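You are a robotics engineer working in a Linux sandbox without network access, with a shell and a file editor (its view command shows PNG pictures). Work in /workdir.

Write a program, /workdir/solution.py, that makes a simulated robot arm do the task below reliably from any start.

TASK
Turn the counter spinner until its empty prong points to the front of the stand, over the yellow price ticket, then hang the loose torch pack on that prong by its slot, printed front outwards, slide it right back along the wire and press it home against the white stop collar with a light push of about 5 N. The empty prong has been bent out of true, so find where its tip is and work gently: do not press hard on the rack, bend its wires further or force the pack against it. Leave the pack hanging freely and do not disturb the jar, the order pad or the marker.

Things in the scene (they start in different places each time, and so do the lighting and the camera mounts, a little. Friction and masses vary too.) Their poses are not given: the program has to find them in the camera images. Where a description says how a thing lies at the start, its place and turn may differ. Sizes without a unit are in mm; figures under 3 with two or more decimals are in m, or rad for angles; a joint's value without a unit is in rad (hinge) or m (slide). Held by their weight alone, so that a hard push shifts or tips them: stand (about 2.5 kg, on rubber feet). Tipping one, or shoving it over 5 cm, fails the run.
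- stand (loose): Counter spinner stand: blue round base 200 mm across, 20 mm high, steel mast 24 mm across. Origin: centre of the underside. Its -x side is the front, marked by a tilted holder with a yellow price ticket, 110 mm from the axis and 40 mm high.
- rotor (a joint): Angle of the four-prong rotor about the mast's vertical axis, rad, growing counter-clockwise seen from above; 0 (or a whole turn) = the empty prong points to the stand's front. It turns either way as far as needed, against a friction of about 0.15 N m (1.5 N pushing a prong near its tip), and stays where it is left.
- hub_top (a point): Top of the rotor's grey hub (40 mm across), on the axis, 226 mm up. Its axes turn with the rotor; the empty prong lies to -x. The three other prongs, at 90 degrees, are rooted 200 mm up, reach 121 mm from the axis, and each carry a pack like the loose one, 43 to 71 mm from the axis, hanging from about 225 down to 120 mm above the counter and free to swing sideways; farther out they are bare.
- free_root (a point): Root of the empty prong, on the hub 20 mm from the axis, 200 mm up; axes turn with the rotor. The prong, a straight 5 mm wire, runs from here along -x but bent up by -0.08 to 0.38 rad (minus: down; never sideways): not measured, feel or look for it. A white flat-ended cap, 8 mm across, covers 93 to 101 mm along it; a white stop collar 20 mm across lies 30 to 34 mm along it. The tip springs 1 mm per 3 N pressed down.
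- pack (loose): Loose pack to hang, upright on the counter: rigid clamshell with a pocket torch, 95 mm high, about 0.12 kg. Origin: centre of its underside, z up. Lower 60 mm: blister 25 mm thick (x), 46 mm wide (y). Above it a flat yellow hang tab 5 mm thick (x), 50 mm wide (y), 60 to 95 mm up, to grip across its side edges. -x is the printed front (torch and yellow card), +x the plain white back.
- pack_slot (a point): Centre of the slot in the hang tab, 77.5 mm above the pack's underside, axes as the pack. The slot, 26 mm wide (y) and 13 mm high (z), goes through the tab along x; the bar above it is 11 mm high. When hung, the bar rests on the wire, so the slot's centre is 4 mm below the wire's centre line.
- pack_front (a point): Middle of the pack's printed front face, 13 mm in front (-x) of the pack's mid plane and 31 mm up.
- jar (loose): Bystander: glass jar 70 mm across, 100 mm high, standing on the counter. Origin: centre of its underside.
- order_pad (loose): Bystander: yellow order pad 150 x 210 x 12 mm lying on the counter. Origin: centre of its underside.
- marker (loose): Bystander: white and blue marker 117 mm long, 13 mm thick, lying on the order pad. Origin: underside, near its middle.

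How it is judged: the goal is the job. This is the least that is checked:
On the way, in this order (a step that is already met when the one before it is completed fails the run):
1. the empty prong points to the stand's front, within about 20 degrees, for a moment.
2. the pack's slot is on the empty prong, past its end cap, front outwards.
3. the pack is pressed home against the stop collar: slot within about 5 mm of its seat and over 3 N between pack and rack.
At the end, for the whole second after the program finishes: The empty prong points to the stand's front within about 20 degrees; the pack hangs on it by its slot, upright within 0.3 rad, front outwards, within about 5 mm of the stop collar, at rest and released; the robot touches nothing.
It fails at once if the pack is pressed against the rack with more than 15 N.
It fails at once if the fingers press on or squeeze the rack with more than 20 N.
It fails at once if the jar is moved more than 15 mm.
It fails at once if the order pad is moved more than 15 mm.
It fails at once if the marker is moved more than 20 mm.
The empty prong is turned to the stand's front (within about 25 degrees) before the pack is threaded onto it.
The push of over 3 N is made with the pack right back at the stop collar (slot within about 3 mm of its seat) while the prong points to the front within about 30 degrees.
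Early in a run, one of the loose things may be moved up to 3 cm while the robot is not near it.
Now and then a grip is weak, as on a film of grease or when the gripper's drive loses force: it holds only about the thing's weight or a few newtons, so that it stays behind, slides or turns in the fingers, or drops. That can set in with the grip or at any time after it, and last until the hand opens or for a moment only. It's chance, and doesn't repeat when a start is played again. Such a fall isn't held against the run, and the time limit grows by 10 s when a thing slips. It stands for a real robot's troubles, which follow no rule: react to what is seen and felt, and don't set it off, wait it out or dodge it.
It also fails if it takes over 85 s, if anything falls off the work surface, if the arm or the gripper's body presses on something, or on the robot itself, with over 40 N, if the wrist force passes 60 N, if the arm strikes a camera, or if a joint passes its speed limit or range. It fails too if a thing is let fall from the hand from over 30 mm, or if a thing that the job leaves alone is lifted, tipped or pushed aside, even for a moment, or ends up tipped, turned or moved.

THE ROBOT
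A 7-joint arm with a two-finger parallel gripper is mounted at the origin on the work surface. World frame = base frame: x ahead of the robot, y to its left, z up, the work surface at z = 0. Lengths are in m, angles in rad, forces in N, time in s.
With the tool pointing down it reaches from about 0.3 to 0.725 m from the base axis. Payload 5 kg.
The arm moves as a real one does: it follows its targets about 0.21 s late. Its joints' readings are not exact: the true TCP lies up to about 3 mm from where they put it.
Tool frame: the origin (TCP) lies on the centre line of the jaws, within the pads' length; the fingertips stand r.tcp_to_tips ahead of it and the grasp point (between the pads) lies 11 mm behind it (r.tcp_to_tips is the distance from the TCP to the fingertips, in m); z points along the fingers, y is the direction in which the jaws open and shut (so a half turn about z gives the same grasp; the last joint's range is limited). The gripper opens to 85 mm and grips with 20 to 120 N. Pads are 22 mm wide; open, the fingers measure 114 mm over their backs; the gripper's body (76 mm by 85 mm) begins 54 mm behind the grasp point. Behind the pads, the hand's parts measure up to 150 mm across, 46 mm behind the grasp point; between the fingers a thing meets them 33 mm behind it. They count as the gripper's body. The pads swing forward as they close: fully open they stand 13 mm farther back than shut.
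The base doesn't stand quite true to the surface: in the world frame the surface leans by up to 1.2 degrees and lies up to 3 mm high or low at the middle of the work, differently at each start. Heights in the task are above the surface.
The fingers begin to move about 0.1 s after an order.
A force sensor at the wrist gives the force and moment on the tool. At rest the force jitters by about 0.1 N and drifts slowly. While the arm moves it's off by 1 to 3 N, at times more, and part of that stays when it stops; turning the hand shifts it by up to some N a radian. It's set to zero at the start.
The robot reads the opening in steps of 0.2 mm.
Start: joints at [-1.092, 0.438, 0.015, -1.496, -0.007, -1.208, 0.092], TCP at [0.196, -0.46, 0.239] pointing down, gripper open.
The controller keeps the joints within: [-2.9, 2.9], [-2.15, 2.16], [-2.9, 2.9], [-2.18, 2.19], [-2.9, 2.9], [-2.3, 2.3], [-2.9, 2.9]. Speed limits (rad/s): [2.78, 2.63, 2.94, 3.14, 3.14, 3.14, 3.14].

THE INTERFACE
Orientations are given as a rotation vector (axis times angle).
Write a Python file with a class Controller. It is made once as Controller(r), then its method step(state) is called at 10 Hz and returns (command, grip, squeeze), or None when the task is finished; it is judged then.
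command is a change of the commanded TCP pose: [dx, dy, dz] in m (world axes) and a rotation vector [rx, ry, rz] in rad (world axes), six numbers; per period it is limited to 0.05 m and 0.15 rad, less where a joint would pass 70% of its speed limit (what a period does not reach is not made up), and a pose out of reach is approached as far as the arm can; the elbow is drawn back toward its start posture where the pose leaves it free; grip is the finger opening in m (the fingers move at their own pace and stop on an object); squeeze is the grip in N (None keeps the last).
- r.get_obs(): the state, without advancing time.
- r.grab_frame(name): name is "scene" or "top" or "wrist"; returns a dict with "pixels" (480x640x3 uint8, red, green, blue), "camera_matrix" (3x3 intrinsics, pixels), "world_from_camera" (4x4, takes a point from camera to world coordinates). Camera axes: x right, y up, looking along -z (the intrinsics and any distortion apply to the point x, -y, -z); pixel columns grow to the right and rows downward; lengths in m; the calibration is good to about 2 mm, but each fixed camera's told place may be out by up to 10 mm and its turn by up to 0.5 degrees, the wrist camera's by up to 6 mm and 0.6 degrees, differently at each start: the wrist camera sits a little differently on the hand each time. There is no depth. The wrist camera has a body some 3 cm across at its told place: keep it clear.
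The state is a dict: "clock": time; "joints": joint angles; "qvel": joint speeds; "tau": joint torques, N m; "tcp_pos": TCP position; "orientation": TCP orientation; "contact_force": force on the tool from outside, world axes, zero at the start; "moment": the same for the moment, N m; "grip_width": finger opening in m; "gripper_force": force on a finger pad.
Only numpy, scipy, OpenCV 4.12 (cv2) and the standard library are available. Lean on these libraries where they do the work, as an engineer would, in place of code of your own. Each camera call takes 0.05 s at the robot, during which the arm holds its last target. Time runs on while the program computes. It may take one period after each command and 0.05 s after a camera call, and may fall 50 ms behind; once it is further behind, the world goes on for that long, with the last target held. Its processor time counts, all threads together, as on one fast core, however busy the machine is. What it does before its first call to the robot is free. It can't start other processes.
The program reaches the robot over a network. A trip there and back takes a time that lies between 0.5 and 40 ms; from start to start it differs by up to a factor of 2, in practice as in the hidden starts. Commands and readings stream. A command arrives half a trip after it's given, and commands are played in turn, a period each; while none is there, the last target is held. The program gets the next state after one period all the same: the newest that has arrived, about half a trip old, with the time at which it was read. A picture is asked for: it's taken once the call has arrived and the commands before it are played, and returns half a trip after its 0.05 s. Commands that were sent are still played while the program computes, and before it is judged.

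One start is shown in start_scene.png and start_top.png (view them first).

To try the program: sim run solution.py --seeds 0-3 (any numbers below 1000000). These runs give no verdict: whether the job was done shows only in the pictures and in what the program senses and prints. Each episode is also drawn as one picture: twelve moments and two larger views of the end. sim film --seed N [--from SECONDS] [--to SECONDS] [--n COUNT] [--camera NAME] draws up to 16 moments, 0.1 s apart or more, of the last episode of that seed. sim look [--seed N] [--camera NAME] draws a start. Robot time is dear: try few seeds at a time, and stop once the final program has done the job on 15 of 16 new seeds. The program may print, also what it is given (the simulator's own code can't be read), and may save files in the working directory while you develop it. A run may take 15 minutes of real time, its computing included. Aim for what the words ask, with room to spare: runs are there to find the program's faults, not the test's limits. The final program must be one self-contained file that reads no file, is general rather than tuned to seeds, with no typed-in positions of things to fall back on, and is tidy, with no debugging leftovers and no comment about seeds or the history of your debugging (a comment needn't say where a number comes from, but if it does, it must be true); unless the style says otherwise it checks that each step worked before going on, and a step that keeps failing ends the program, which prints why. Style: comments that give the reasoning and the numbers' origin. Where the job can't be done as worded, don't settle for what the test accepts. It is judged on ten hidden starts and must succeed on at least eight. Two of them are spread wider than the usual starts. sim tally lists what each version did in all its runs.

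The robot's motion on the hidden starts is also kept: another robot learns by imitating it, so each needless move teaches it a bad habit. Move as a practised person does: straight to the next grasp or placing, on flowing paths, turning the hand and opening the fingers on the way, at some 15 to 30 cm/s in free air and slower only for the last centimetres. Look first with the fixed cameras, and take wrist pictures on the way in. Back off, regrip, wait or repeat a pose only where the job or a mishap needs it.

View /workdir/start_scene.png

View /workdir/start_top.png

```bash
cd /workdir; ls -la; sim --help; nproc; python3 -c "import sys,scipy,numpy;print(sys.version,scipy.__version__,numpy.__version__)"
```

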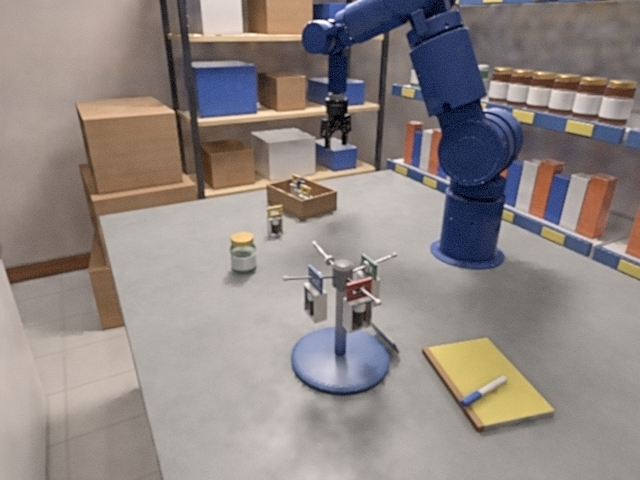

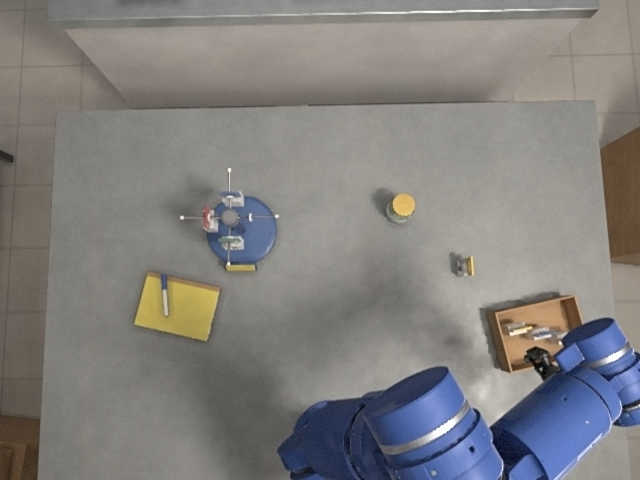

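```text
total 828
drwxr-xr-x  3 agent agent   4096 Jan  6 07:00 .
drwxr-xr-x 23 root  root    4096 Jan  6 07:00 ..
drwxr-xr-x  2 agent agent   4096 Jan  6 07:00 pics
-rw-r--r--  1 agent agent 443392 Jan  1  1970 start_scene.png
-rw-r--r--  1 agent agent 387046 Jan  1  1970 start_top.png
usage: sim [-h] {run,look,film,tally} ...

positional arguments:
  {run,look,film,tally}

options:
  -h, --help            show this help message and exit
4
3.13.15 (main, Aug  5 2026, 12:25:43) [GCC 15.3.0] 1.16.1 2.3.5
```

```bash
cd /workdir; for c in run look film tally; do sim $c --help; done; ls pics; sim look --seed 1; sim look --seed 1 --camera wrist; ls pics
```

```text
usage: sim run [-h] [--seeds SEEDS] [--film] program

positional arguments:
  program

options:
  -h, --help     show this help message and exit
  --seeds SEEDS
  --film
usage: sim look [-h] [--seed SEED] [--camera CAMERA]

options:
  -h, --help       show this help message and exit
  --seed SEED
  --camera CAMERA
usage: sim film [-h] [--seed SEED] [--from START] [--to STOP] [--n N]
                [--camera CAMERA]

options:
  -h, --help       show this help message and exit
  --seed SEED
  --from START
  --to STOP
  --n N
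  --camera CAMERA
usage: sim tally [-h] [program]

positional arguments:
  program

options:
  -h, --help  show this help message and exit
picture: /workdir/pics/look_1.png
picture: /workdir/pics/look_2.png
look_1.png
look_2.png
```

View /workdir/pics/look_1.png

View /workdir/pics/look_2.png

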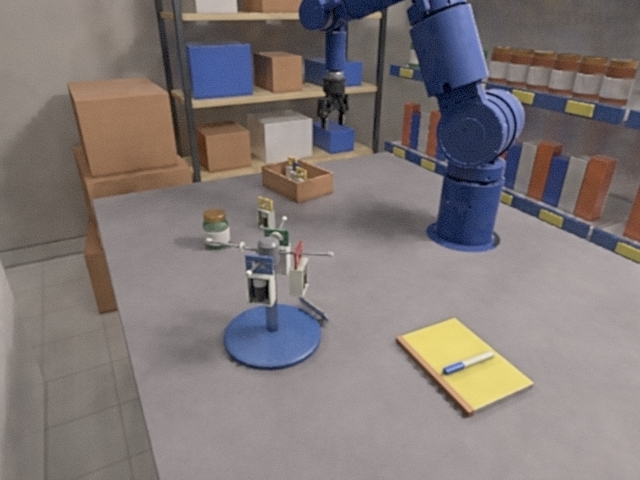

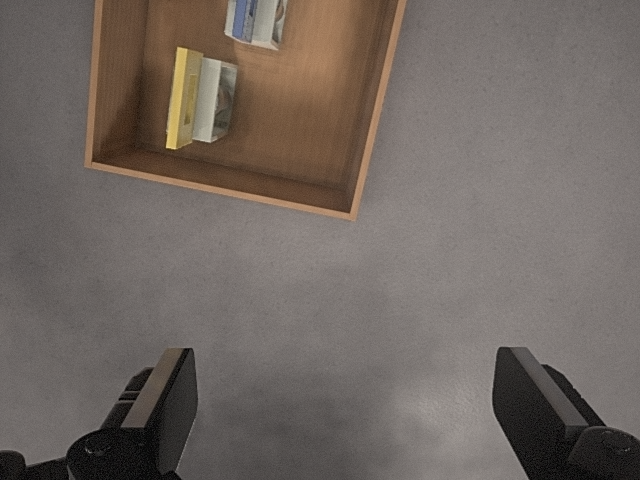

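```bash
cd /workdir; mkdir -p data; cat > grab.py <<'E'
import numpy as np, pickle, os, time
class Controller:
    def __init__(s,r):
        s.r=r
        d={n:r.grab_frame(n) for n in('scene','top','wrist')}
        d['obs']=r.get_obs()
        k=len([f for f in os.listdir('/workdir/data') if f.startswith('g')])
        pickle.dump(d,open('/workdir/data/g%d_%d.pkl'%(k,os.getpid()),'wb'))
        np.set_printoptions(precision=4,suppress=True)
        print(k,r.tcp_to_tips,[a for a in dir(r) if a[0]!='_'])
        if k<2:
          print(d['obs'])
          for n in('scene','top','wrist'): print(n,{a:b for a,b in d[n].items() if a!='pixels'})
    def step(s,st): return None
E
time sim run grab.py --seeds 0-11; ls data pics
```

```text
seed 0: ran (1.5 s)
  peaks (forces smoothed over 0.04 s; joint_speed as a share of its limit): {'wrist_N': 0.05, 'joint_speed': 0.0}
  printed:
    3 0.008 ['Unreachable', 'get_obs', 'grab_frame', 'tcp_to_tips']
seed 1: ran (1.47 s)
  peaks (forces smoothed over 0.04 s; joint_speed as a share of its limit): {'wrist_N': 0.02, 'joint_speed': 0.0}
  printed:
    0 0.008 ['Unreachable', 'get_obs', 'grab_frame', 'tcp_to_tips']
    {'clock': 0.175, 'joints': array([-1.0917,  0.4381,  0.0151, -1.4968, -0.0067, -1.208 ,  0.0917]), 'qvel': array([-0.0004,  0.0004,  0.0001,  0.0009, -0.0002, -0.0006, -0.0002]), 'tau': array([  0.6961, -51.8902,  -3.0977,  19.0136,  -1.0738,   0.008 ,
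            -0.0012]), 'tcp_pos': array([ 0.1964, -0.4594,  0.2388]), 'orientation': array([-2.6213,  1.7303,  0.0017]), 'contact_force': array([ 0.0157, -0.0151, -0.0622]), 'moment': array([ 0.0106, -0.0099,  0.0142]), 'gripper_force': 0.0, 'grip_width': 0.08547}
    scene {'camera_matrix': array([[459.2733,   0.    , 318.7849],
           [  0.    , 459.2733, 236.3981],
           [  0.    ,   0.    ,   1.    ]]), 'world_from_camera': array([[-0.8833, -0.1956,  0.426 ,  0.9665],
           [ 0.4683, -0.4086,  0.7834,  0.8692],
           [ 0.0209,  0.8915,  0.4526,  0.6058],
           [ 0.    ,  0.    ,  0.    ,  1.    ]])}
    top {'camera_matrix': array([[497.8215,   0.    , 312.5471],
           [  0.    , 497.8215, 245.8921],
           [  0.    ,   0.    ,   1.    ]]), 'world_from_camera': array([[-0.0203,  0.9915, -0.1283,  0.361 ],
           [-0.9998, -0.0206, -0.0014,  0.0469],
           [-0.004 ,  0.1282,  0.9917,  1.398 ],
           [ 0.    ,  0.    ,  0.    ,  1.    ]])}
    wrist {'camera_matrix': array([[511.2534,   0.    , 318.691 ],
           [  0.    , 511.2534, 244.5921],
           [  0.    ,   0.    ,   1.    ]]), 'world_from_camera': array([[-0.9196,  0.3744,  0.1193,  0.238 ],
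           [-0.3929, -0.8761, -0.2793, -0.5264],
           [-0.0001, -0.3037,  0.9528,  0.374 ],
           [ 0.    ,  0.    ,  0.    ,  1.    ]])}
seed 2: ran (1.48 s)
  peaks (forces smoothed over 0.04 s; joint_speed as a share of its limit): {'wrist_N': 0.02, 'joint_speed': 0.0}
  printed:
    1 0.008 ['Unreachable', 'get_obs', 'grab_frame', 'tcp_to_tips']
    {'clock': 0.1833, 'joints': array([-1.0917,  0.4382,  0.0151, -1.4968, -0.0067, -1.208 ,  0.0917]), 'qvel': array([-0.    , -0.0004,  0.0001, -0.0001,  0.0008,  0.0008,  0.    ]), 'tau': array([ -0.6573, -51.6469,  -3.5969,  19.0518,  -1.1455,   0.0353,
            -0.0046]), 'tcp_pos': array([ 0.1963, -0.4594,  0.2388]), 'orientation': array([-2.6212,  1.7303,  0.0018]), 'contact_force': array([-0.04  , -0.0728,  0.0413]), 'moment': array([-0.0007, -0.0024, -0.0012]), 'gripper_force': 0.0, 'grip_width': 0.08547}
    scene {'camera_matrix': array([[459.2733,   0.    , 318.7849],
           [  0.    , 459.2733, 236.3981],
           [  0.    ,   0.    ,   1.    ]]), 'world_from_camera': array([[-0.8857, -0.2345,  0.4007,  0.9666],
           [ 0.4639, -0.413 ,  0.7838,  0.8929],
           [-0.0183,  0.88  ,  0.4745,  0.6485],
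           [ 0.    ,  0.    ,  0.    ,  1.    ]])}
    top {'camera_matrix': array([[497.8215,   0.    , 312.5471],
           [  0.    , 497.8215, 245.8921],
           [  0.    ,   0.    ,   1.    ]]), 'world_from_camera': array([[ 0.0114,  0.9892, -0.1461,  0.3477],
           [-0.9999,  0.0127,  0.0085,  0.0404],
           [ 0.0102,  0.146 ,  0.9892,  1.4056],
           [ 0.    ,  0.    ,  0.    ,  1.    ]])}
    wrist {'camera_matrix': array([[511.2534,   0.    , 318.691 ],
           [  0.    , 511.2534, 244.5921],
           [  0.    ,   0.    ,   1.    ]]), 'world_from_camera': array([[-0.9196,  0.3744,  0.1193,  0.238 ],
           [-0.3929, -0.8761, -0.2793, -0.5263],
           [-0.0001, -0.3037,  0.9528,  0.374 ],
           [ 0.    ,  0.    ,  0.    ,  1.    ]])}
seed 3: ran (1.5 s)
  peaks (forces smoothed over 0.04 s; joint_speed as a share of its limit): {'wrist_N': 0.04, 'joint_speed': 0.0}
  printed:
    2 0.008 ['Unreachable', 'get_obs', 'grab_frame', 'tcp_to_tips']
seed 4: ran (1.48 s)
  peaks (forces smoothed over 0.04 s; joint_speed as a share of its limit): {'wrist_N': 0.02, 'joint_speed': 0.0}
  printed:
    5 0.008 ['Unreachable', 'get_obs', 'grab_frame', 'tcp_to_tips']
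seed 5: ran (1.49 s)
  peaks (forces smoothed over 0.04 s; joint_speed as a share of its limit): {'wrist_N': 0.09, 'joint_speed': 0.0}
  printed:
    4 0.008 ['Unreachable', 'get_obs', 'grab_frame', 'tcp_to_tips']
seed 6: ran (1.47 s)
  peaks (forces smoothed over 0.04 s; joint_speed as a share of its limit): {'wrist_N': 0.02, 'joint_speed': 0.0}
  printed:
    7 0.008 ['Unreachable', 'get_obs', 'grab_frame', 'tcp_to_tips']
seed 7: ran (1.49 s)
  peaks (forces smoothed over 0.04 s; joint_speed as a share of its limit): {'wrist_N': 0.02, 'joint_speed': 0.0}
  printed:
    6 0.008 ['Unreachable', 'get_obs', 'grab_frame', 'tcp_to_tips']
seed 8: ran (1.49 s)
  peaks (forces smoothed over 0.04 s; joint_speed as a share of its limit): {'wrist_N': 0.06, 'joint_speed': 0.0}
  printed:
    8 0.008 ['Unreachable', 'get_obs', 'grab_frame', 'tcp_to_tips']
seed 9: ran (1.49 s)
  peaks (forces smoothed over 0.04 s; joint_speed as a share of its limit): {'wrist_N': 0.03, 'joint_speed': 0.0}
  printed:
    9 0.008 ['Unreachable', 'get_obs', 'grab_frame', 'tcp_to_tips']
seed 10: ran (1.5 s)
  peaks (forces smoothed over 0.04 s; joint_speed as a share of its limit): {'wrist_N': 0.04, 'joint_speed': 0.0}
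  printed:
    10 0.008 ['Unreachable', 'get_obs', 'grab_frame', 'tcp_to_tips']
seed 11: ran (1.49 s)
  peaks (forces smoothed over 0.04 s; joint_speed as a share of its limit): {'wrist_N': 0.02, 'joint_speed': 0.0}
  printed:
    11 0.008 ['Unreachable', 'get_obs', 'grab_frame', 'tcp_to_tips']
12 run
data:
g0_952.pkl
g10_2117.pkl
g11_2120.pkl
g1_954.pkl
g2_953.pkl
g3_950.pkl
g4_1534.pkl
g5_1531.pkl
g6_1540.pkl
g7_1537.pkl
g8_2111.pkl
g9_2114.pkl

pics:
look_1.png
look_2.png

real	0m22.570s
user	0m0.028s
sys	0m0.012s
```

```bash
cd /workdir; cat > mont.py <<'E'
import pickle,glob,cv2,numpy as np
fs=sorted(glob.glob('data/g*'),key=lambda f:int(f[6:].split('_')[0]))
D=[pickle.load(open(f,'rb')) for f in fs]
for n in('top','scene'):
  for h in range(2):
    im=[d[n]['pixels'][...,::-1] for d in D[h*6:h*6+6]]
    cv2.imwrite(f'pics/m_{n}{h}.png',np.vstack([np.hstack(im[i:i+3]) for i in (0,3)]))
E
python3 mont.py
```

View /workdir/pics/m_top0.png

View /workdir/pics/m_top1.png

View /workdir/pics/m_scene0.png

View /workdir/pics/m_scene1.png

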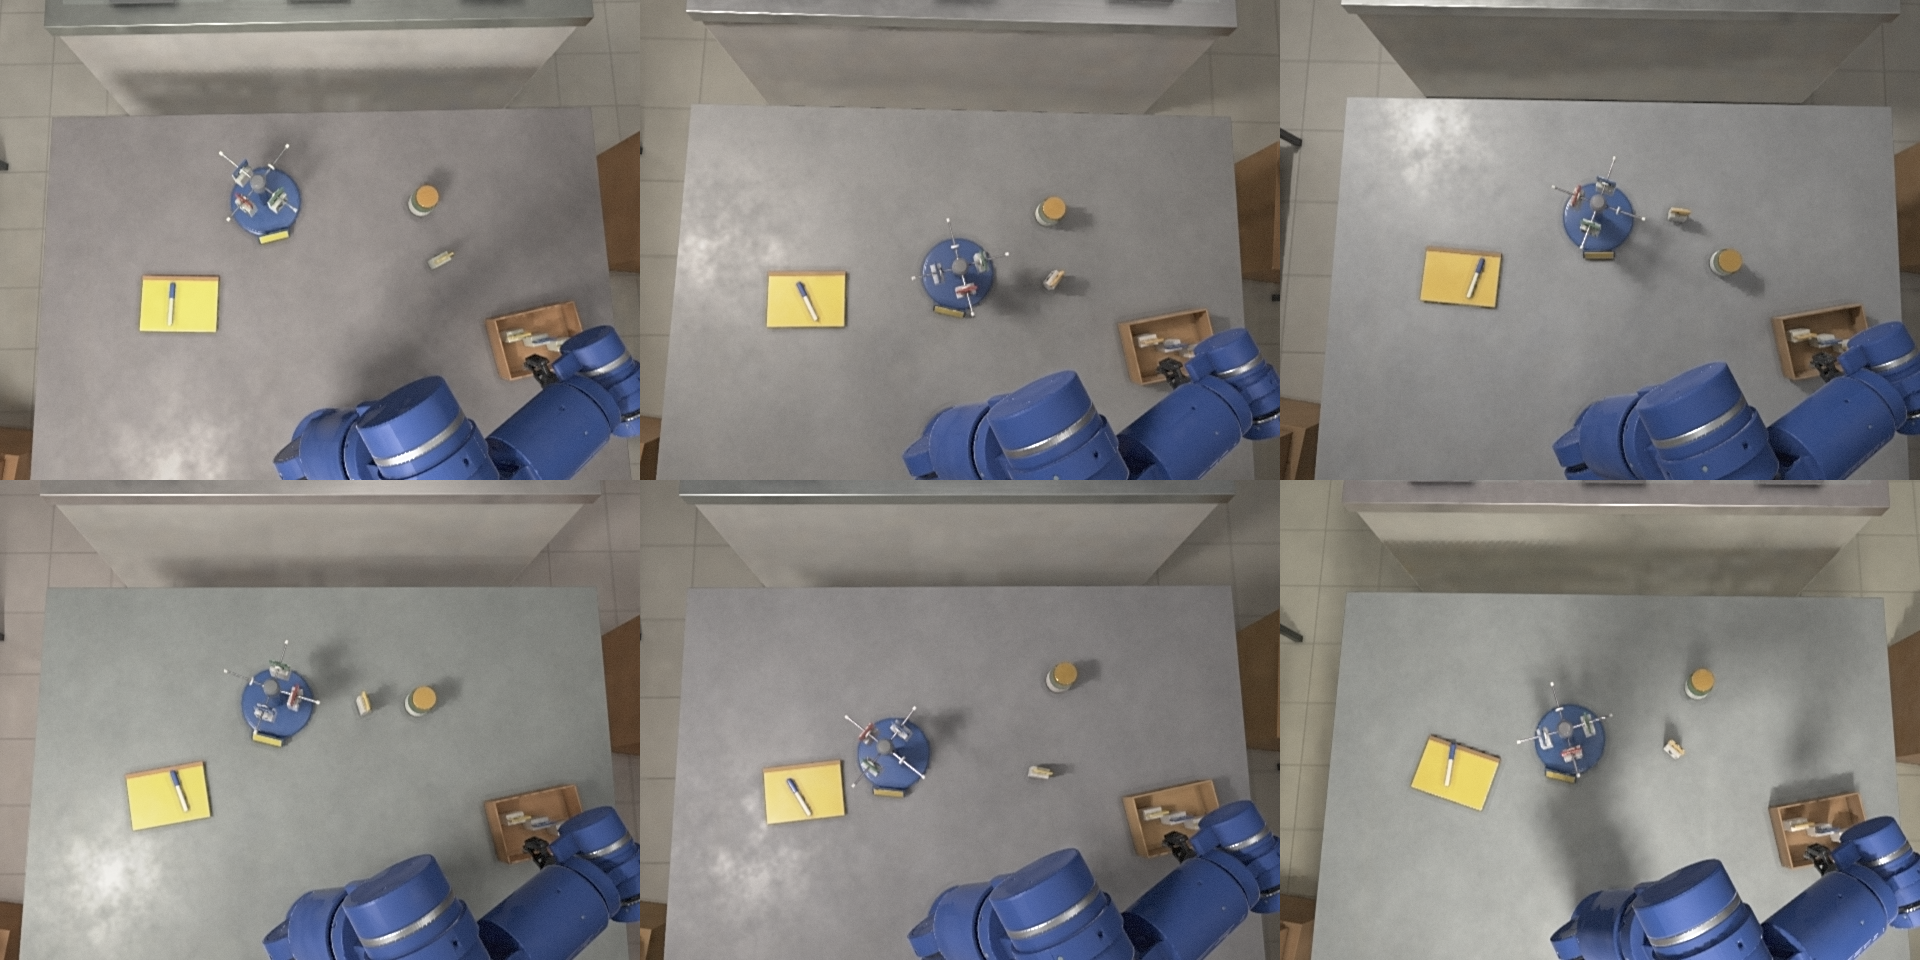

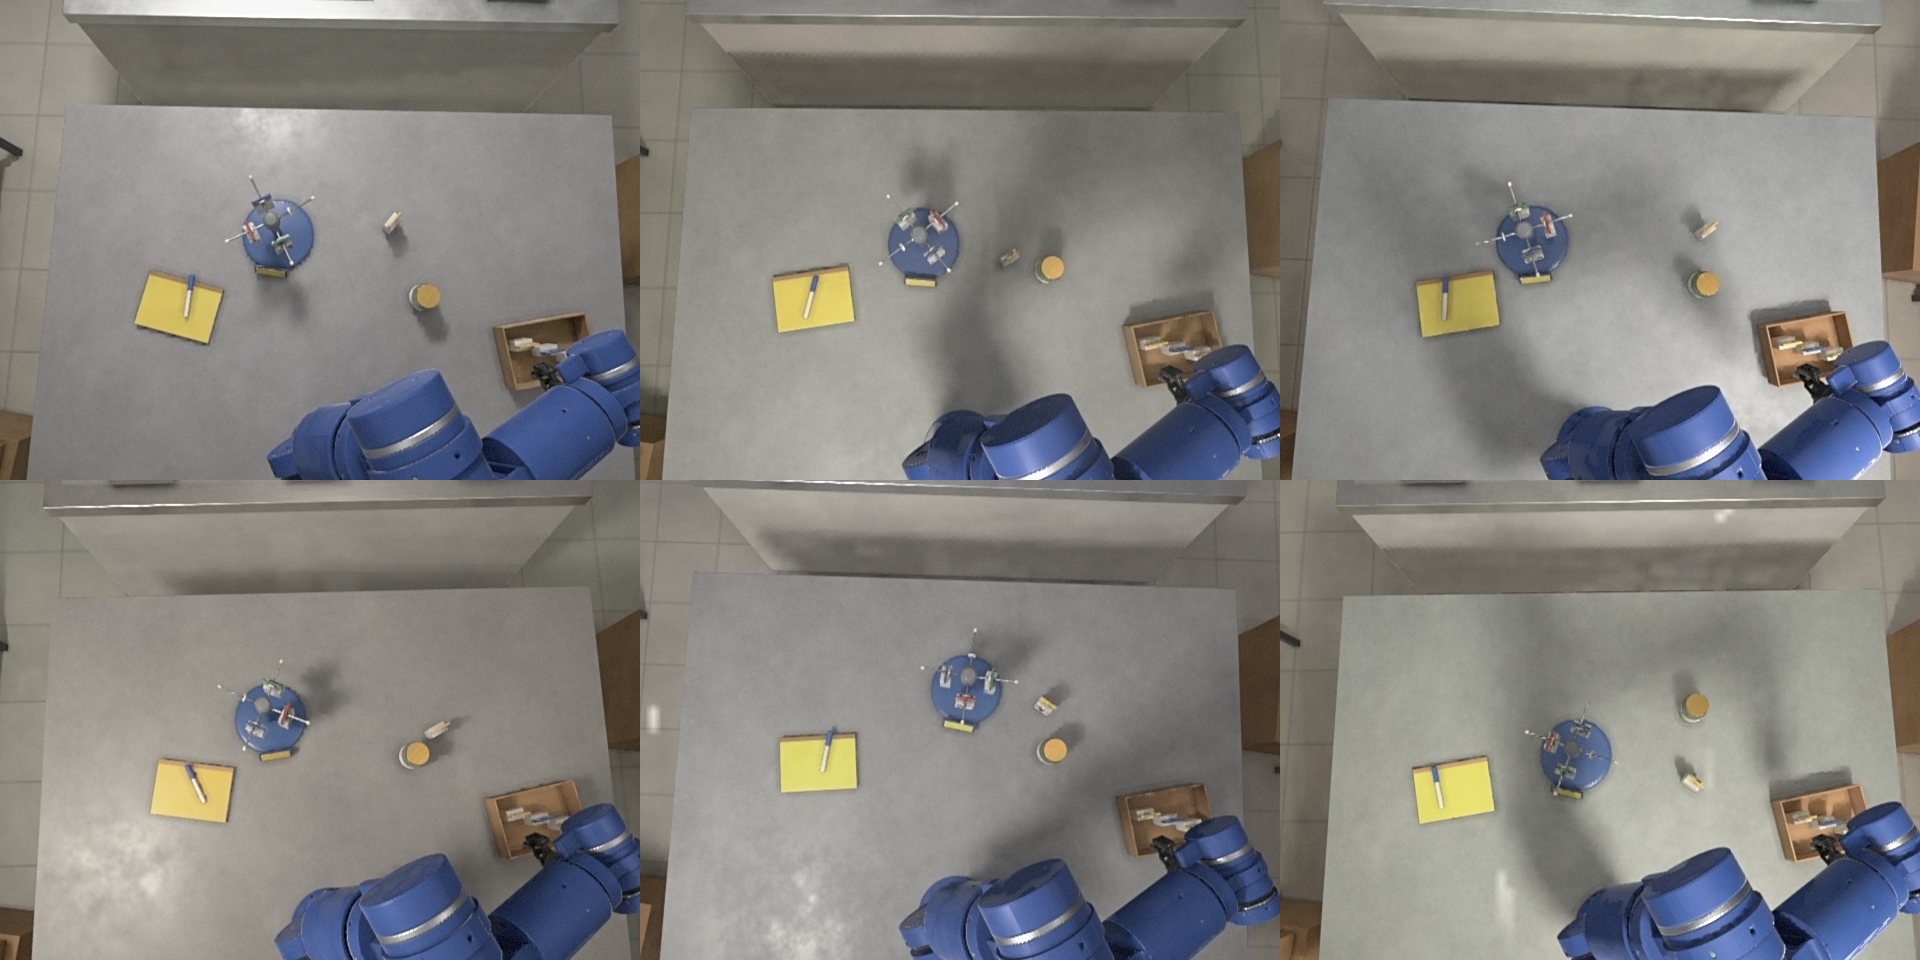

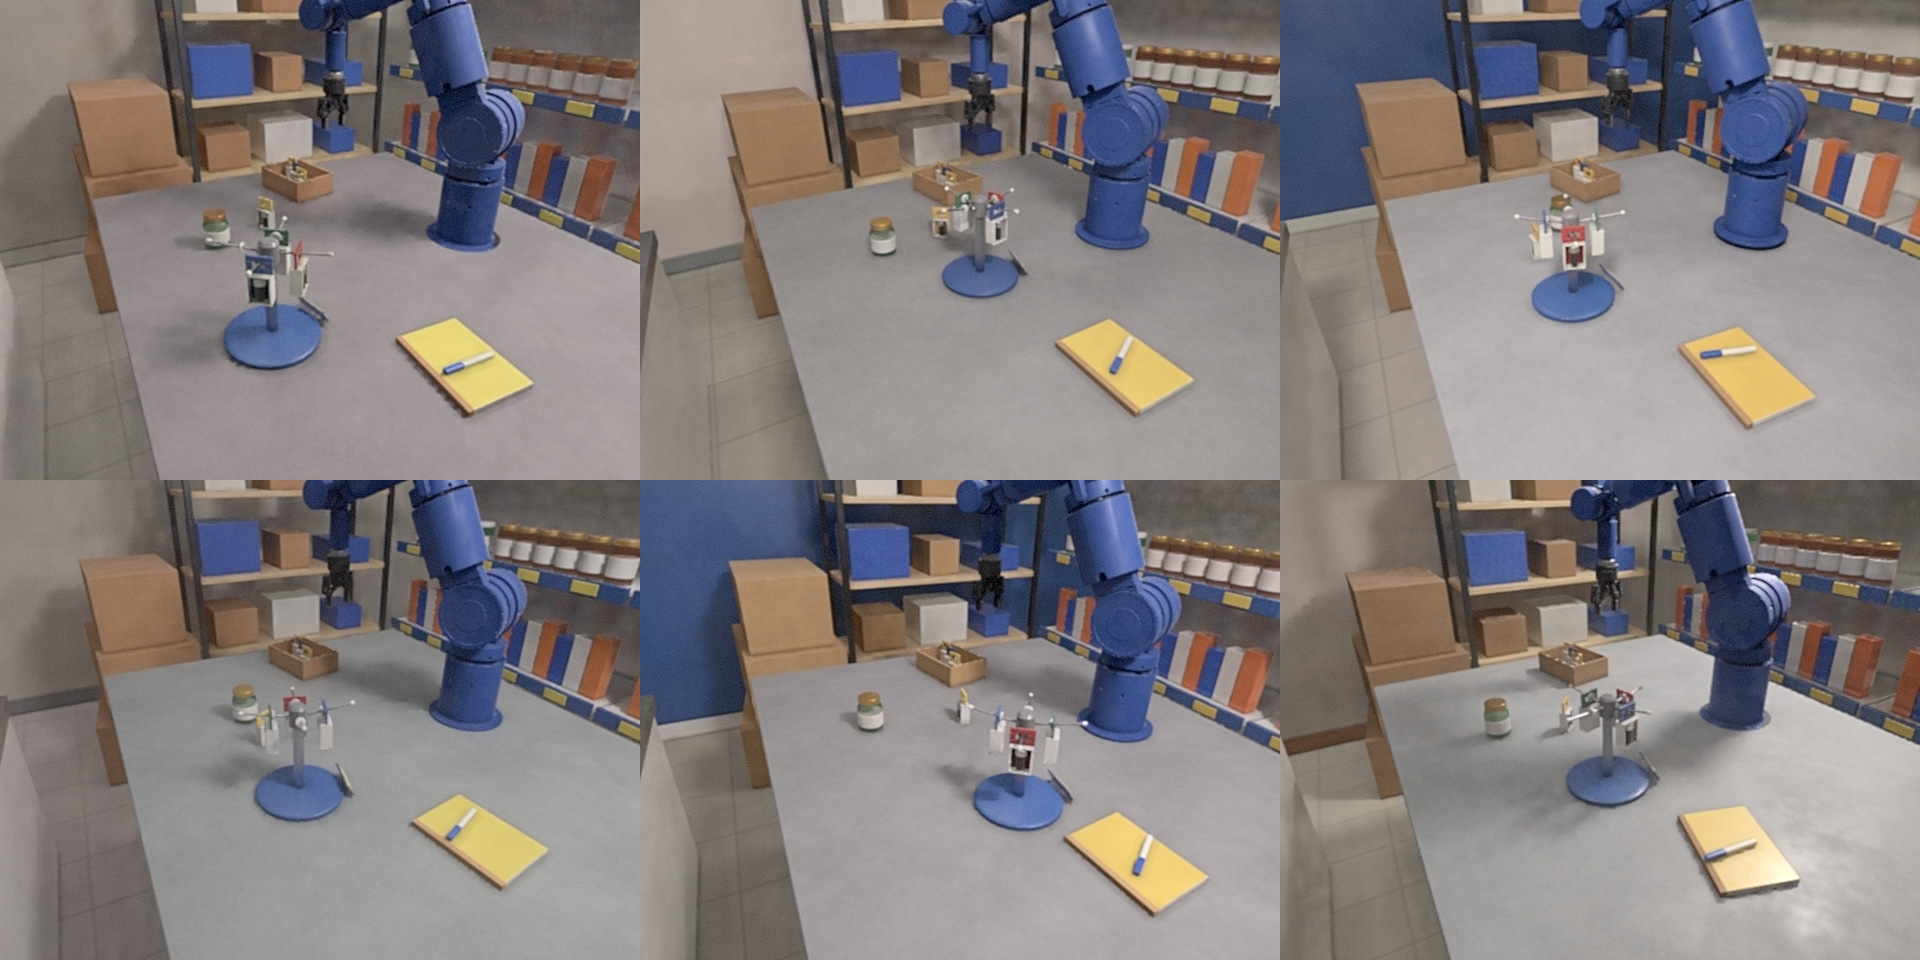

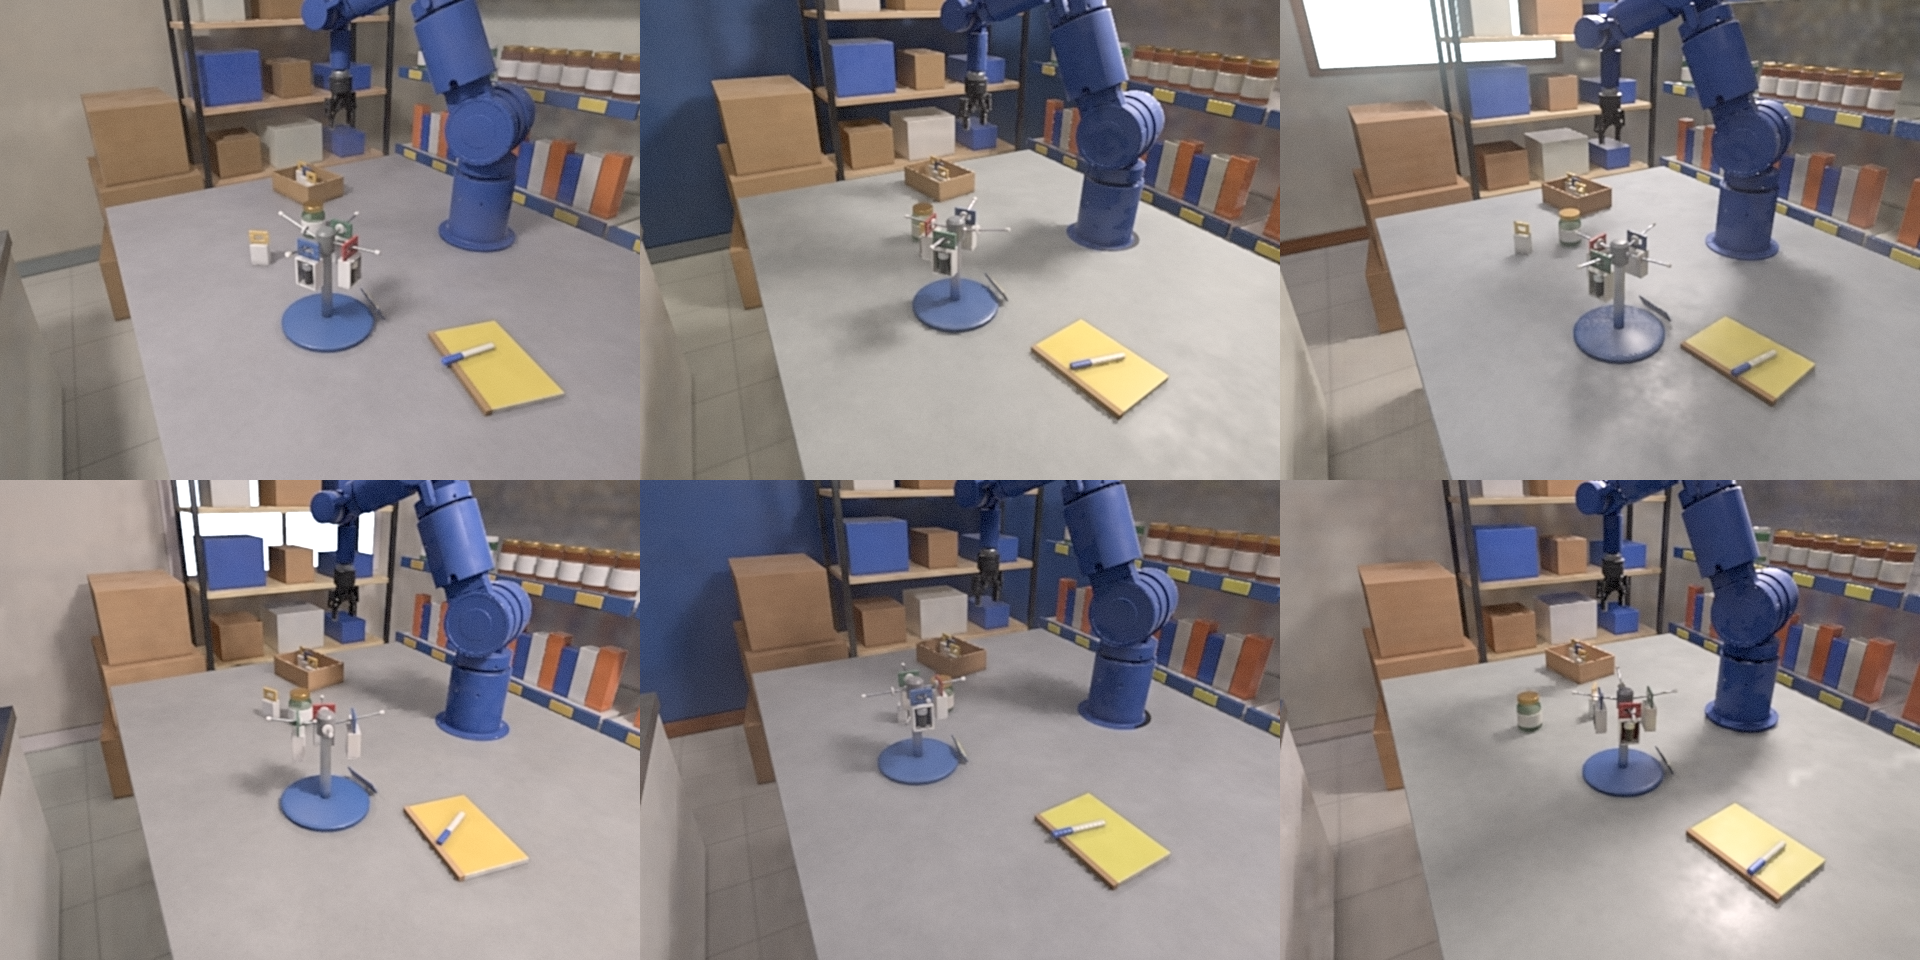

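```bash
cd /workdir; cat > common.py <<'E'
import pickle,glob,cv2,numpy as np
from scipy.spatial.transform import Rotation as Rot
np.set_printoptions(precision=4,suppress=True,linewidth=160)
fs=sorted(glob.glob('/workdir/data/g*'),key=lambda f:int(f.split('/')[-1][1:].split('_')[0]))
D=[pickle.load(open(f,'rb')) for f in fs]
E
cat > z.py <<'E'
from common import *
for d in D[:3]:
    o=d['obs'];T=np.eye(4);T[:3,:3]=Rot.from_rotvec(o['orientation']).as_matrix();T[:3,3]=o['tcp_pos']
    print(T);print(np.linalg.inv(T)@d['wrist']['world_from_camera'])
st=[(262,195),(320,272),(318,210),(275,220),(250,270),(290,255),(275,228),(282,240),(250,237),(268,232),(327,205),(295,275)]
pk=[(440,260),(413,280),(400,214),(363,223),(400,292),(394,268),(392,222),(369,257),(427,229),(438,249),(406,225),(412,301)]
ims=[cv2.resize(d['top']['pixels'][y-64:y+64,x-64:x+64,::-1],None,fx=3.7,fy=3.7,interpolation=cv2.INTER_CUBIC) for d,(x,y) in zip(D,st)]
cv2.imwrite('pics/z1.png',np.vstack([np.hstack(ims[i:i+4]) for i in(0,4,8)]))
ims=[cv2.resize(d['top']['pixels'][y-24:y+24,x-24:x+24,::-1],None,fx=7,fy=7,interpolation=cv2.INTER_CUBIC) for d,(x,y) in zip(D,pk)]
cv2.imwrite('pics/z2.png',np.vstack([np.hstack(ims[i:i+4]) for i in(0,4,8)]))
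E
python3 z.py
```

View /workdir/pics/z1.png

View /workdir/pics/z2.png

```text
[[ 0.393  -0.9195 -0.0005  0.1964]
 [-0.9195 -0.393   0.0012 -0.4594]
 [-0.0013 -0.     -1.      0.2388]
 [ 0.      0.      0.      1.    ]]
[[-0.0001  0.9532  0.3024  0.0777]
 [ 1.      0.0001  0.0001 -0.012 ]
 [ 0.0001  0.3024 -0.9532 -0.1353]
 [ 0.      0.      0.      1.    ]]
[[ 0.393  -0.9195 -0.0005  0.1963]
 [-0.9195 -0.393   0.0013 -0.4594]
 [-0.0014 -0.     -1.      0.2388]
 [ 0.      0.      0.      1.    ]]
[[-0.0001  0.9532  0.3024  0.0777]
 [ 1.      0.0001  0.0001 -0.012 ]
 [ 0.0001  0.3024 -0.9532 -0.1353]
 [ 0.      0.      0.      1.    ]]
[[ 0.3931 -0.9195 -0.0005  0.1964]
 [-0.9195 -0.3931  0.0012 -0.4594]
 [-0.0013 -0.     -1.      0.2388]
 [ 0.      0.      0.      1.    ]]
[[-0.0001  0.9531  0.3025  0.0777]
 [ 1.      0.0001  0.0001 -0.012 ]
 [ 0.      0.3025 -0.9531 -0.1353]
 [ 0.      0.      0.      1.    ]]
```

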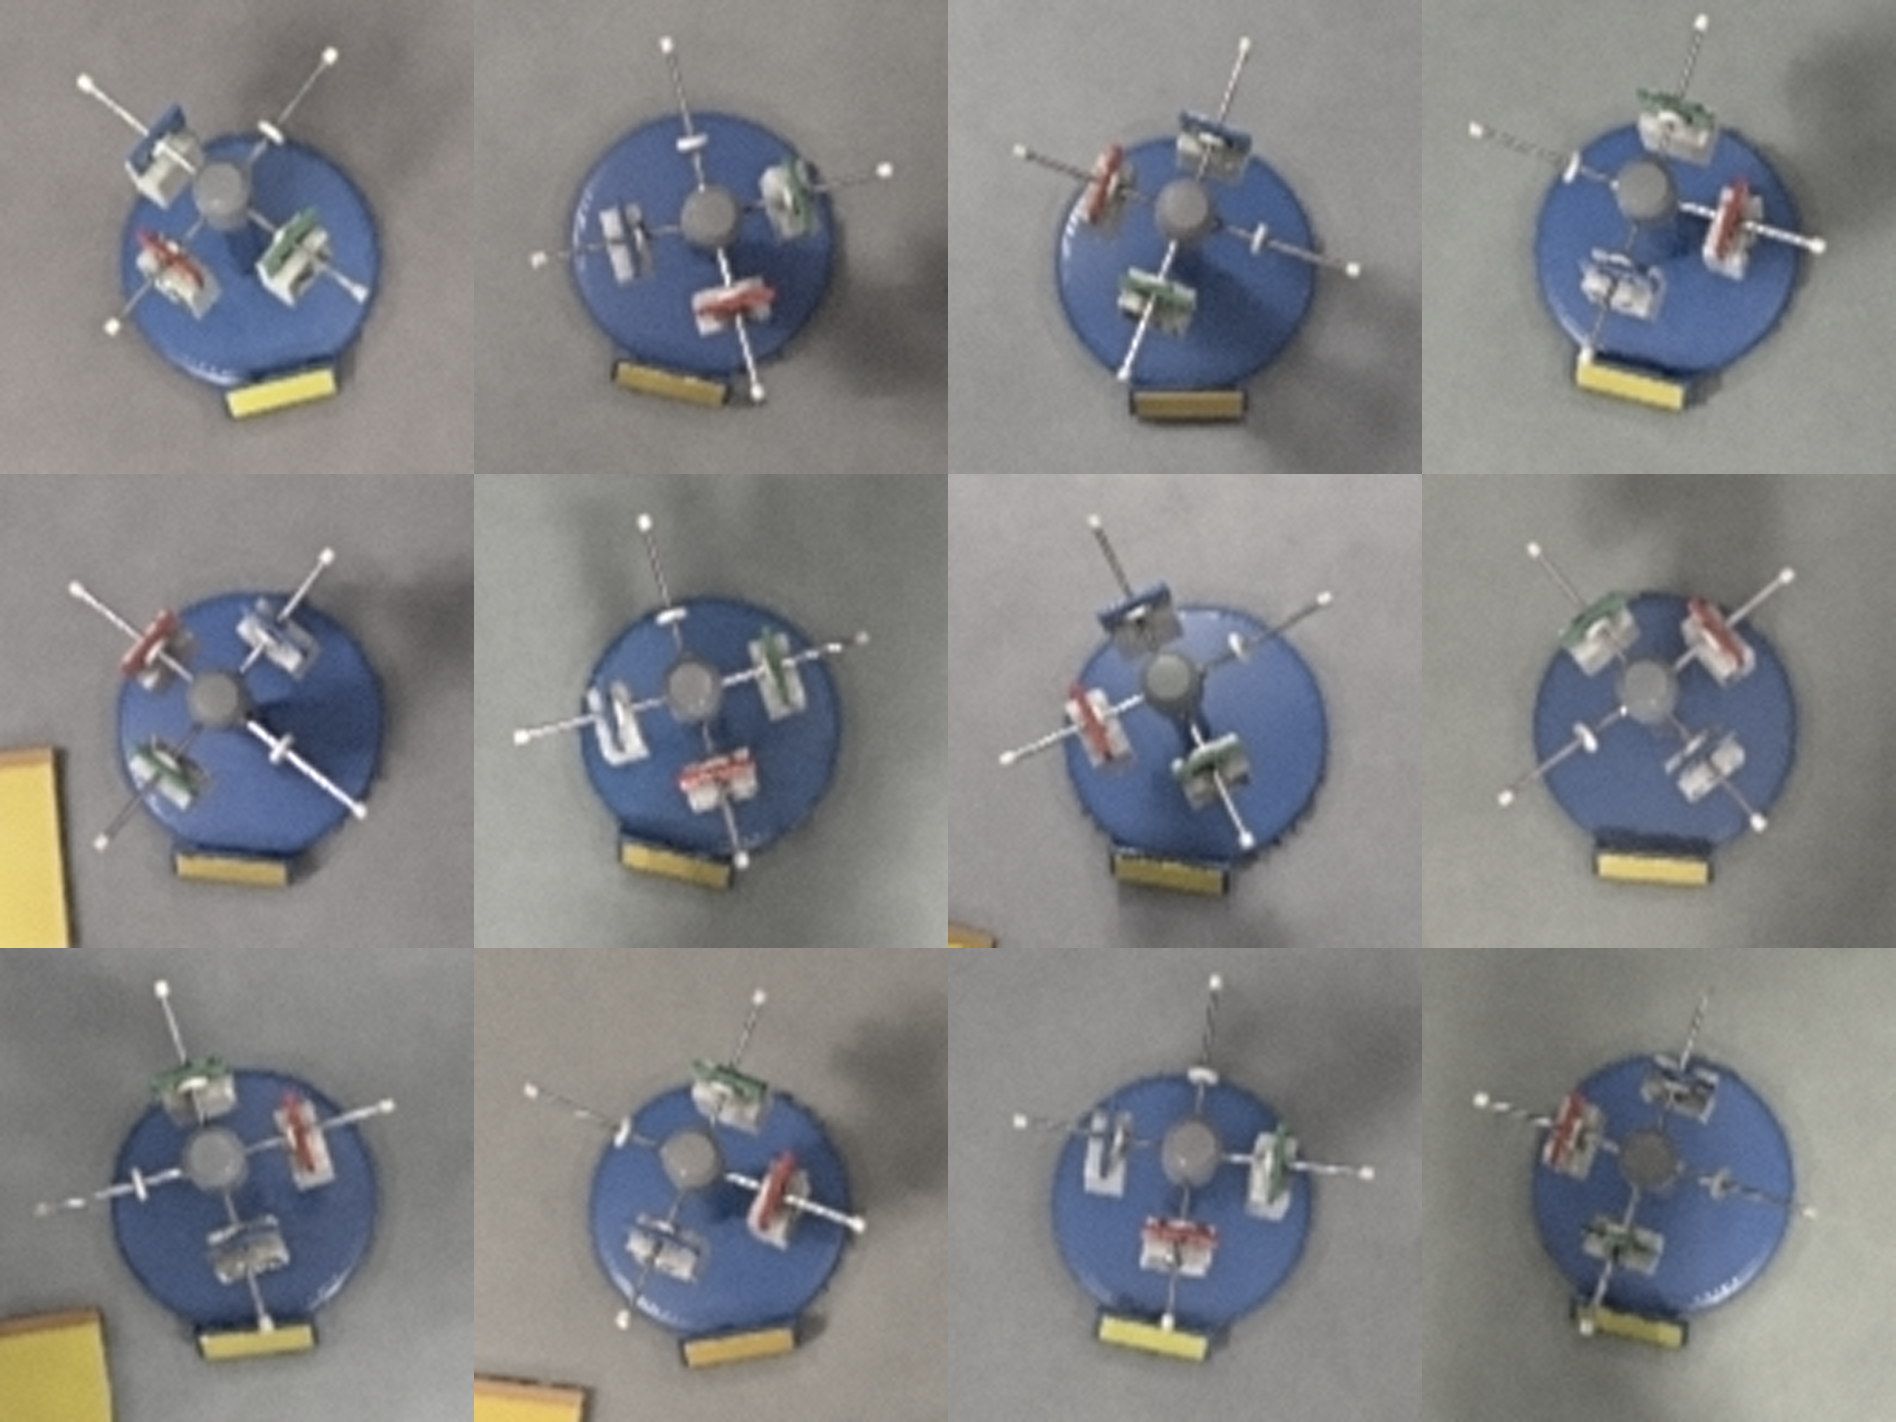

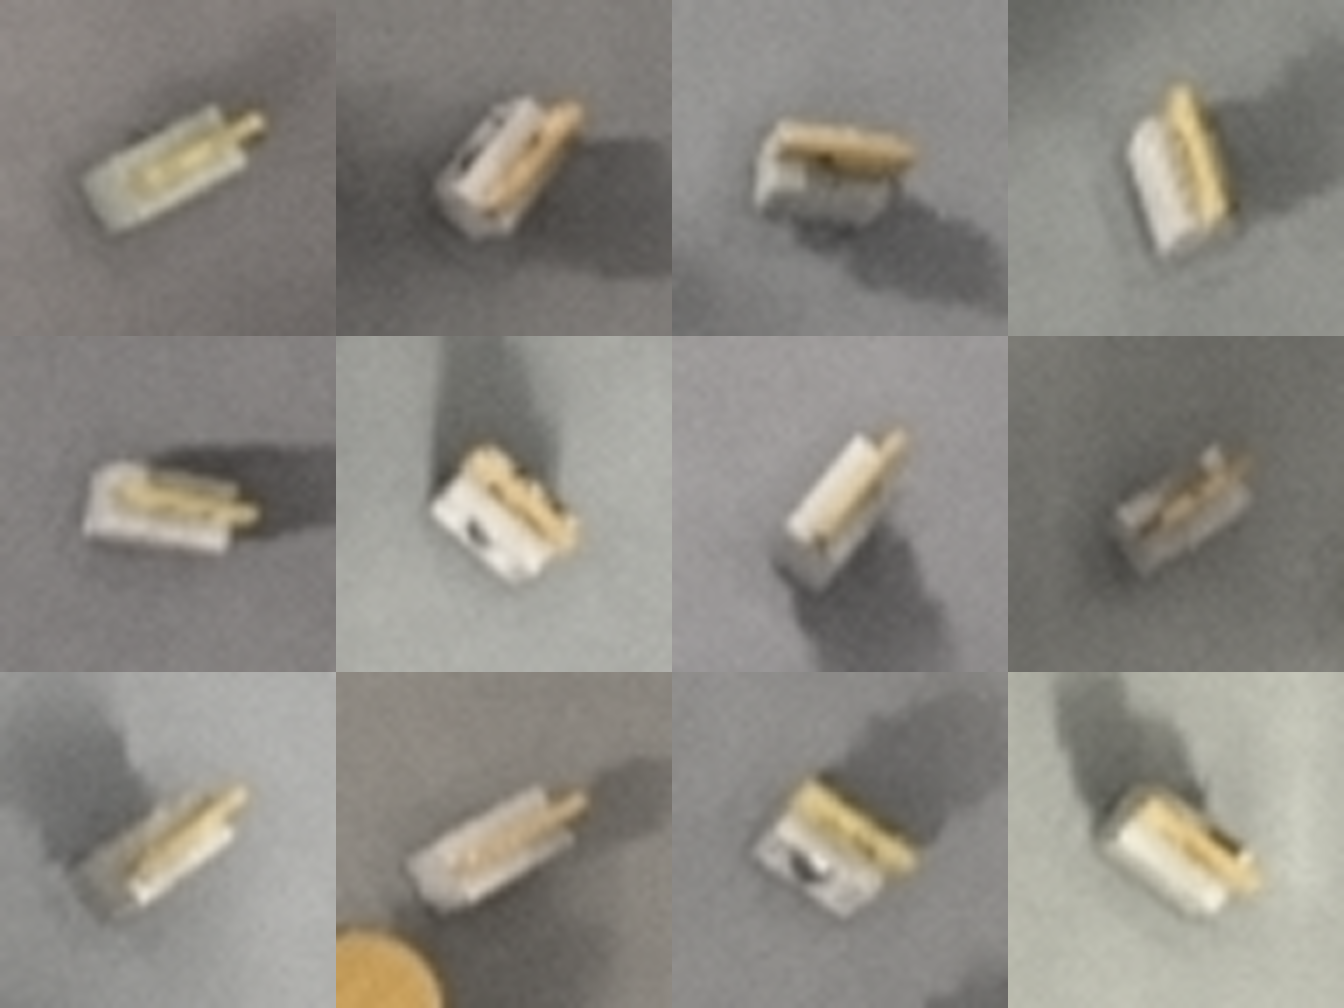

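```bash
cd /workdir; cat > coarse.py <<'E'
import cv2, numpy as np
from scipy import ndimage
class View:
    def __init__(s, frame):
        s.rgb=frame['pixels']; s.K=np.array(frame['camera_matrix'])
        s.T=np.array(frame['world_from_camera'])@np.diag([1.,-1,-1,1])
        s.lab=cv2.cvtColor(cv2.GaussianBlur(s.rgb,(0,0),0.7).astype(np.float32)/255,cv2.COLOR_RGB2Lab)
    def project(s,P):
        c=(P-s.T[:3,3])@s.T[:3,:3]
        return c[...,:2]/np.maximum(c[...,2:],1e-3)*s.K[0,0]+s.K[:2,2]
    def sample(s,P):
        uv=s.project(P).astype(np.float32)
        sh=uv.shape[:-1]; uv=uv.reshape(sh[0],-1,2)
        return cv2.remap(s.lab,uv,None,cv2.INTER_LINEAR,borderMode=cv2.BORDER_REPLICATE).reshape(*sh,3)
def grid(xs,ys,z):
    X,Y=np.meshgrid(xs,ys,indexing='ij'); return np.dstack([X,Y,np.full_like(X,z)])
def polar(c,ang,rad,lat,z):
    A,R,L=np.meshgrid(ang,rad,lat,indexing='ij')
    return np.stack([c[0]+R*np.cos(A)-L*np.sin(A),c[1]+R*np.sin(A)+L*np.cos(A),np.full_like(A,z)],-1)
def ring(r0,r1,cell):
    n=int(r1/cell)+1; d=np.hypot(*np.mgrid[-n:n+1,-n:n+1])*cell
    k=((d>=r0)&(d<=r1)).astype(np.float32); return k/k.sum()
def find_stand(v):
    cell=.003
    G=grid(np.arange(.1,.95,cell),np.arange(-.7,.7,cell),.02)
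    lab=v.sample(G); blue=(lab[...,2]-np.median(lab[...,2])<-12).astype(np.float32)
    sc=cv2.filter2D(blue,-1,ring(.08,.1,cell))-cv2.filter2D(blue,-1,ring(.1,.12,cell))
    i=np.unravel_index(sc.argmax(),sc.shape); c=G[i][:2]
    ang=np.radians(np.arange(360))
    y=v.sample(polar(c,ang,np.linspace(.104,.116,4),np.linspace(-.04,.04,17),.04))[...,2]
    t=np.sort(y.mean(1),1)[:,:13].mean(1)
    front=ang[t.argmax()]
    a=v.sample(polar(c,ang,np.linspace(.052,.064,5),np.linspace(-.02,.02,9),.215))[...,1].mean((1,2))
    col=np.roll(a,180)-np.roll(a,90)
    w=v.sample(polar(c,ang,np.linspace(.08,.118,14),[-.007,0,.007],.2))[...,0]
    ridge=np.abs(w[...,1]-(w[...,0]+w[...,2])/2).mean(1).reshape(4,90).sum(0)
    ridge=ndimage.gaussian_filter1d(ridge,1.5,mode='wrap')
    k=ridge.argmax()+90*np.arange(4)
    return c,sc.max(),front,t.max(),ang[k[col[k].argmax()]],col[k],np.degrees(ang[col.argmax()])
def find_pack(v,stand):
    cell=.002
    G=grid(np.arange(.1,.85,cell),np.arange(-.7,.7,cell),.085)
    lab=v.sample(G); ab=lab[...,1:]-np.median(lab[::4,::4,1:],(0,1))
    y=cv2.GaussianBlur(ab[...,1],(0,0),2)
    col=(np.hypot(ab[...,0],ab[...,1])>8).astype(np.float32)
    near=cv2.filter2D(col,-1,ring(.032,.05,cell))
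    fill=cv2.filter2D(col,-1,ring(0,.03,cell))
    ok=(near<.2)&(fill<.5)&(np.hypot(*(G[...,:2]-stand).transpose(2,0,1))>.15)
    sc=np.where(ok,y,0)
    i=np.unravel_index(sc.argmax(),sc.shape)
    s2=sc.copy(); s2[max(i[0]-25,0):i[0]+25,max(i[1]-25,0):i[1]+25]=0
    w=np.clip(ab[i[0]-20:i[0]+21,i[1]-20:i[1]+21,1]-.5*y[i],0,None); P=G[i[0]-20:i[0]+21,i[1]-20:i[1]+21,:2].reshape(-1,2); w=w.ravel()
    m=np.average(P,0,w); e=np.linalg.eigh(np.cov(P.T,aweights=w))[1][:,0]
    return m,np.arctan2(e[1],e[0]),sc.max(),s2.max()
if __name__=='__main__':
    from common import *
    import time
    for d in D:
        t=time.process_time();v=View(d['top']);r=find_stand(v);p=find_pack(v,r[0])
        print(r[0],'%.2f front %.0f %.0f empty %.0f'%(r[1],np.degrees(r[2]),r[3],np.degrees(r[4])),r[5].round(0),r[6].round(),'|',p[0],'%.0f %.1f %.1f'%(np.degrees(p[1]),p[2],p[3]),'d %.3f'%np.linalg.norm(p[0]-r[0]),'%.2f'%(time.process_time()-t))
E
python3 coarse.py
```

```text
[0.67  0.182] 0.74 front 194 35 empty 319 [-7.  0. -6. 13.] 321.0 | [ 0.4919 -0.2962] -153 17.2 1.4 d 0.510 0.52
[0.475 0.014] 0.78 front 168 19 empty 16 [ 16.  -7.   1. -11.] 17.0 | [ 0.4601 -0.2492] -130 17.5 1.4 d 0.264 0.24
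[0.61  0.044] 0.65 front 184 12 empty 252 [ 2. -6. 11. -7.] 256.0 | [ 0.6144 -0.1809] 175 19.1 1.9 d 0.225 0.25
[0.616 0.128] 0.77 front 166 30 empty 73 [ 16.  -5.  -2. -10.] 73.0 | [ 0.6058 -0.1113] -76 22.2 1.7 d 0.239 0.24
[0.463 0.197] 0.70 front 174 20 empty 232 [ 1. -6. 11. -6.] 231.0 | [ 0.4028 -0.1988] 169 18.7 1.6 d 0.400 0.24
[0.514 0.122] 0.69 front 168 20 empty 17 [ 16.  -3.  -1. -12.] 16.0 | [ 0.4842 -0.1671] 138 20.4 0.9 d 0.291 0.25
[0.58  0.155] 0.70 front 173 16 empty 298 [ -5.   1. -10.  14.] 300.0 | [ 0.6124 -0.1594] -127 14.8 1.7 d 0.316 0.24
[0.559 0.11 ] 0.62 front 177 24 empty 130 [-8. 15. -7.  1.] 130.0 | [ 0.5185 -0.1286] -144 9.5 1.5 d 0.242 0.24
[0.556 0.188] 0.64 front 188 23 empty 109 [-10.  16.  -7.   0.] 109.0 | [ 0.5908 -0.2933] -143 18.1 2.7 d 0.483 0.25
[0.586 0.158] 0.76 front 188 25 empty 68 [ 17.  -6.  -1. -10.] 69.0 | [ 0.5363 -0.3013] -152 11.7 2.1 d 0.462 0.24
[ 0.625 -0.004] 0.70 front 170 28 empty 355 [-4. -1. -9. 14.] 355.0 | [ 0.5818 -0.2211] 148 25.3 1.7 d 0.221 0.24
[0.457 0.101] 0.73 front 167 16 empty 249 [ 2. -8. 11. -6.] 250.0 | [ 0.3785 -0.2149] 144 23.1 1.7 d 0.325 0.24
```

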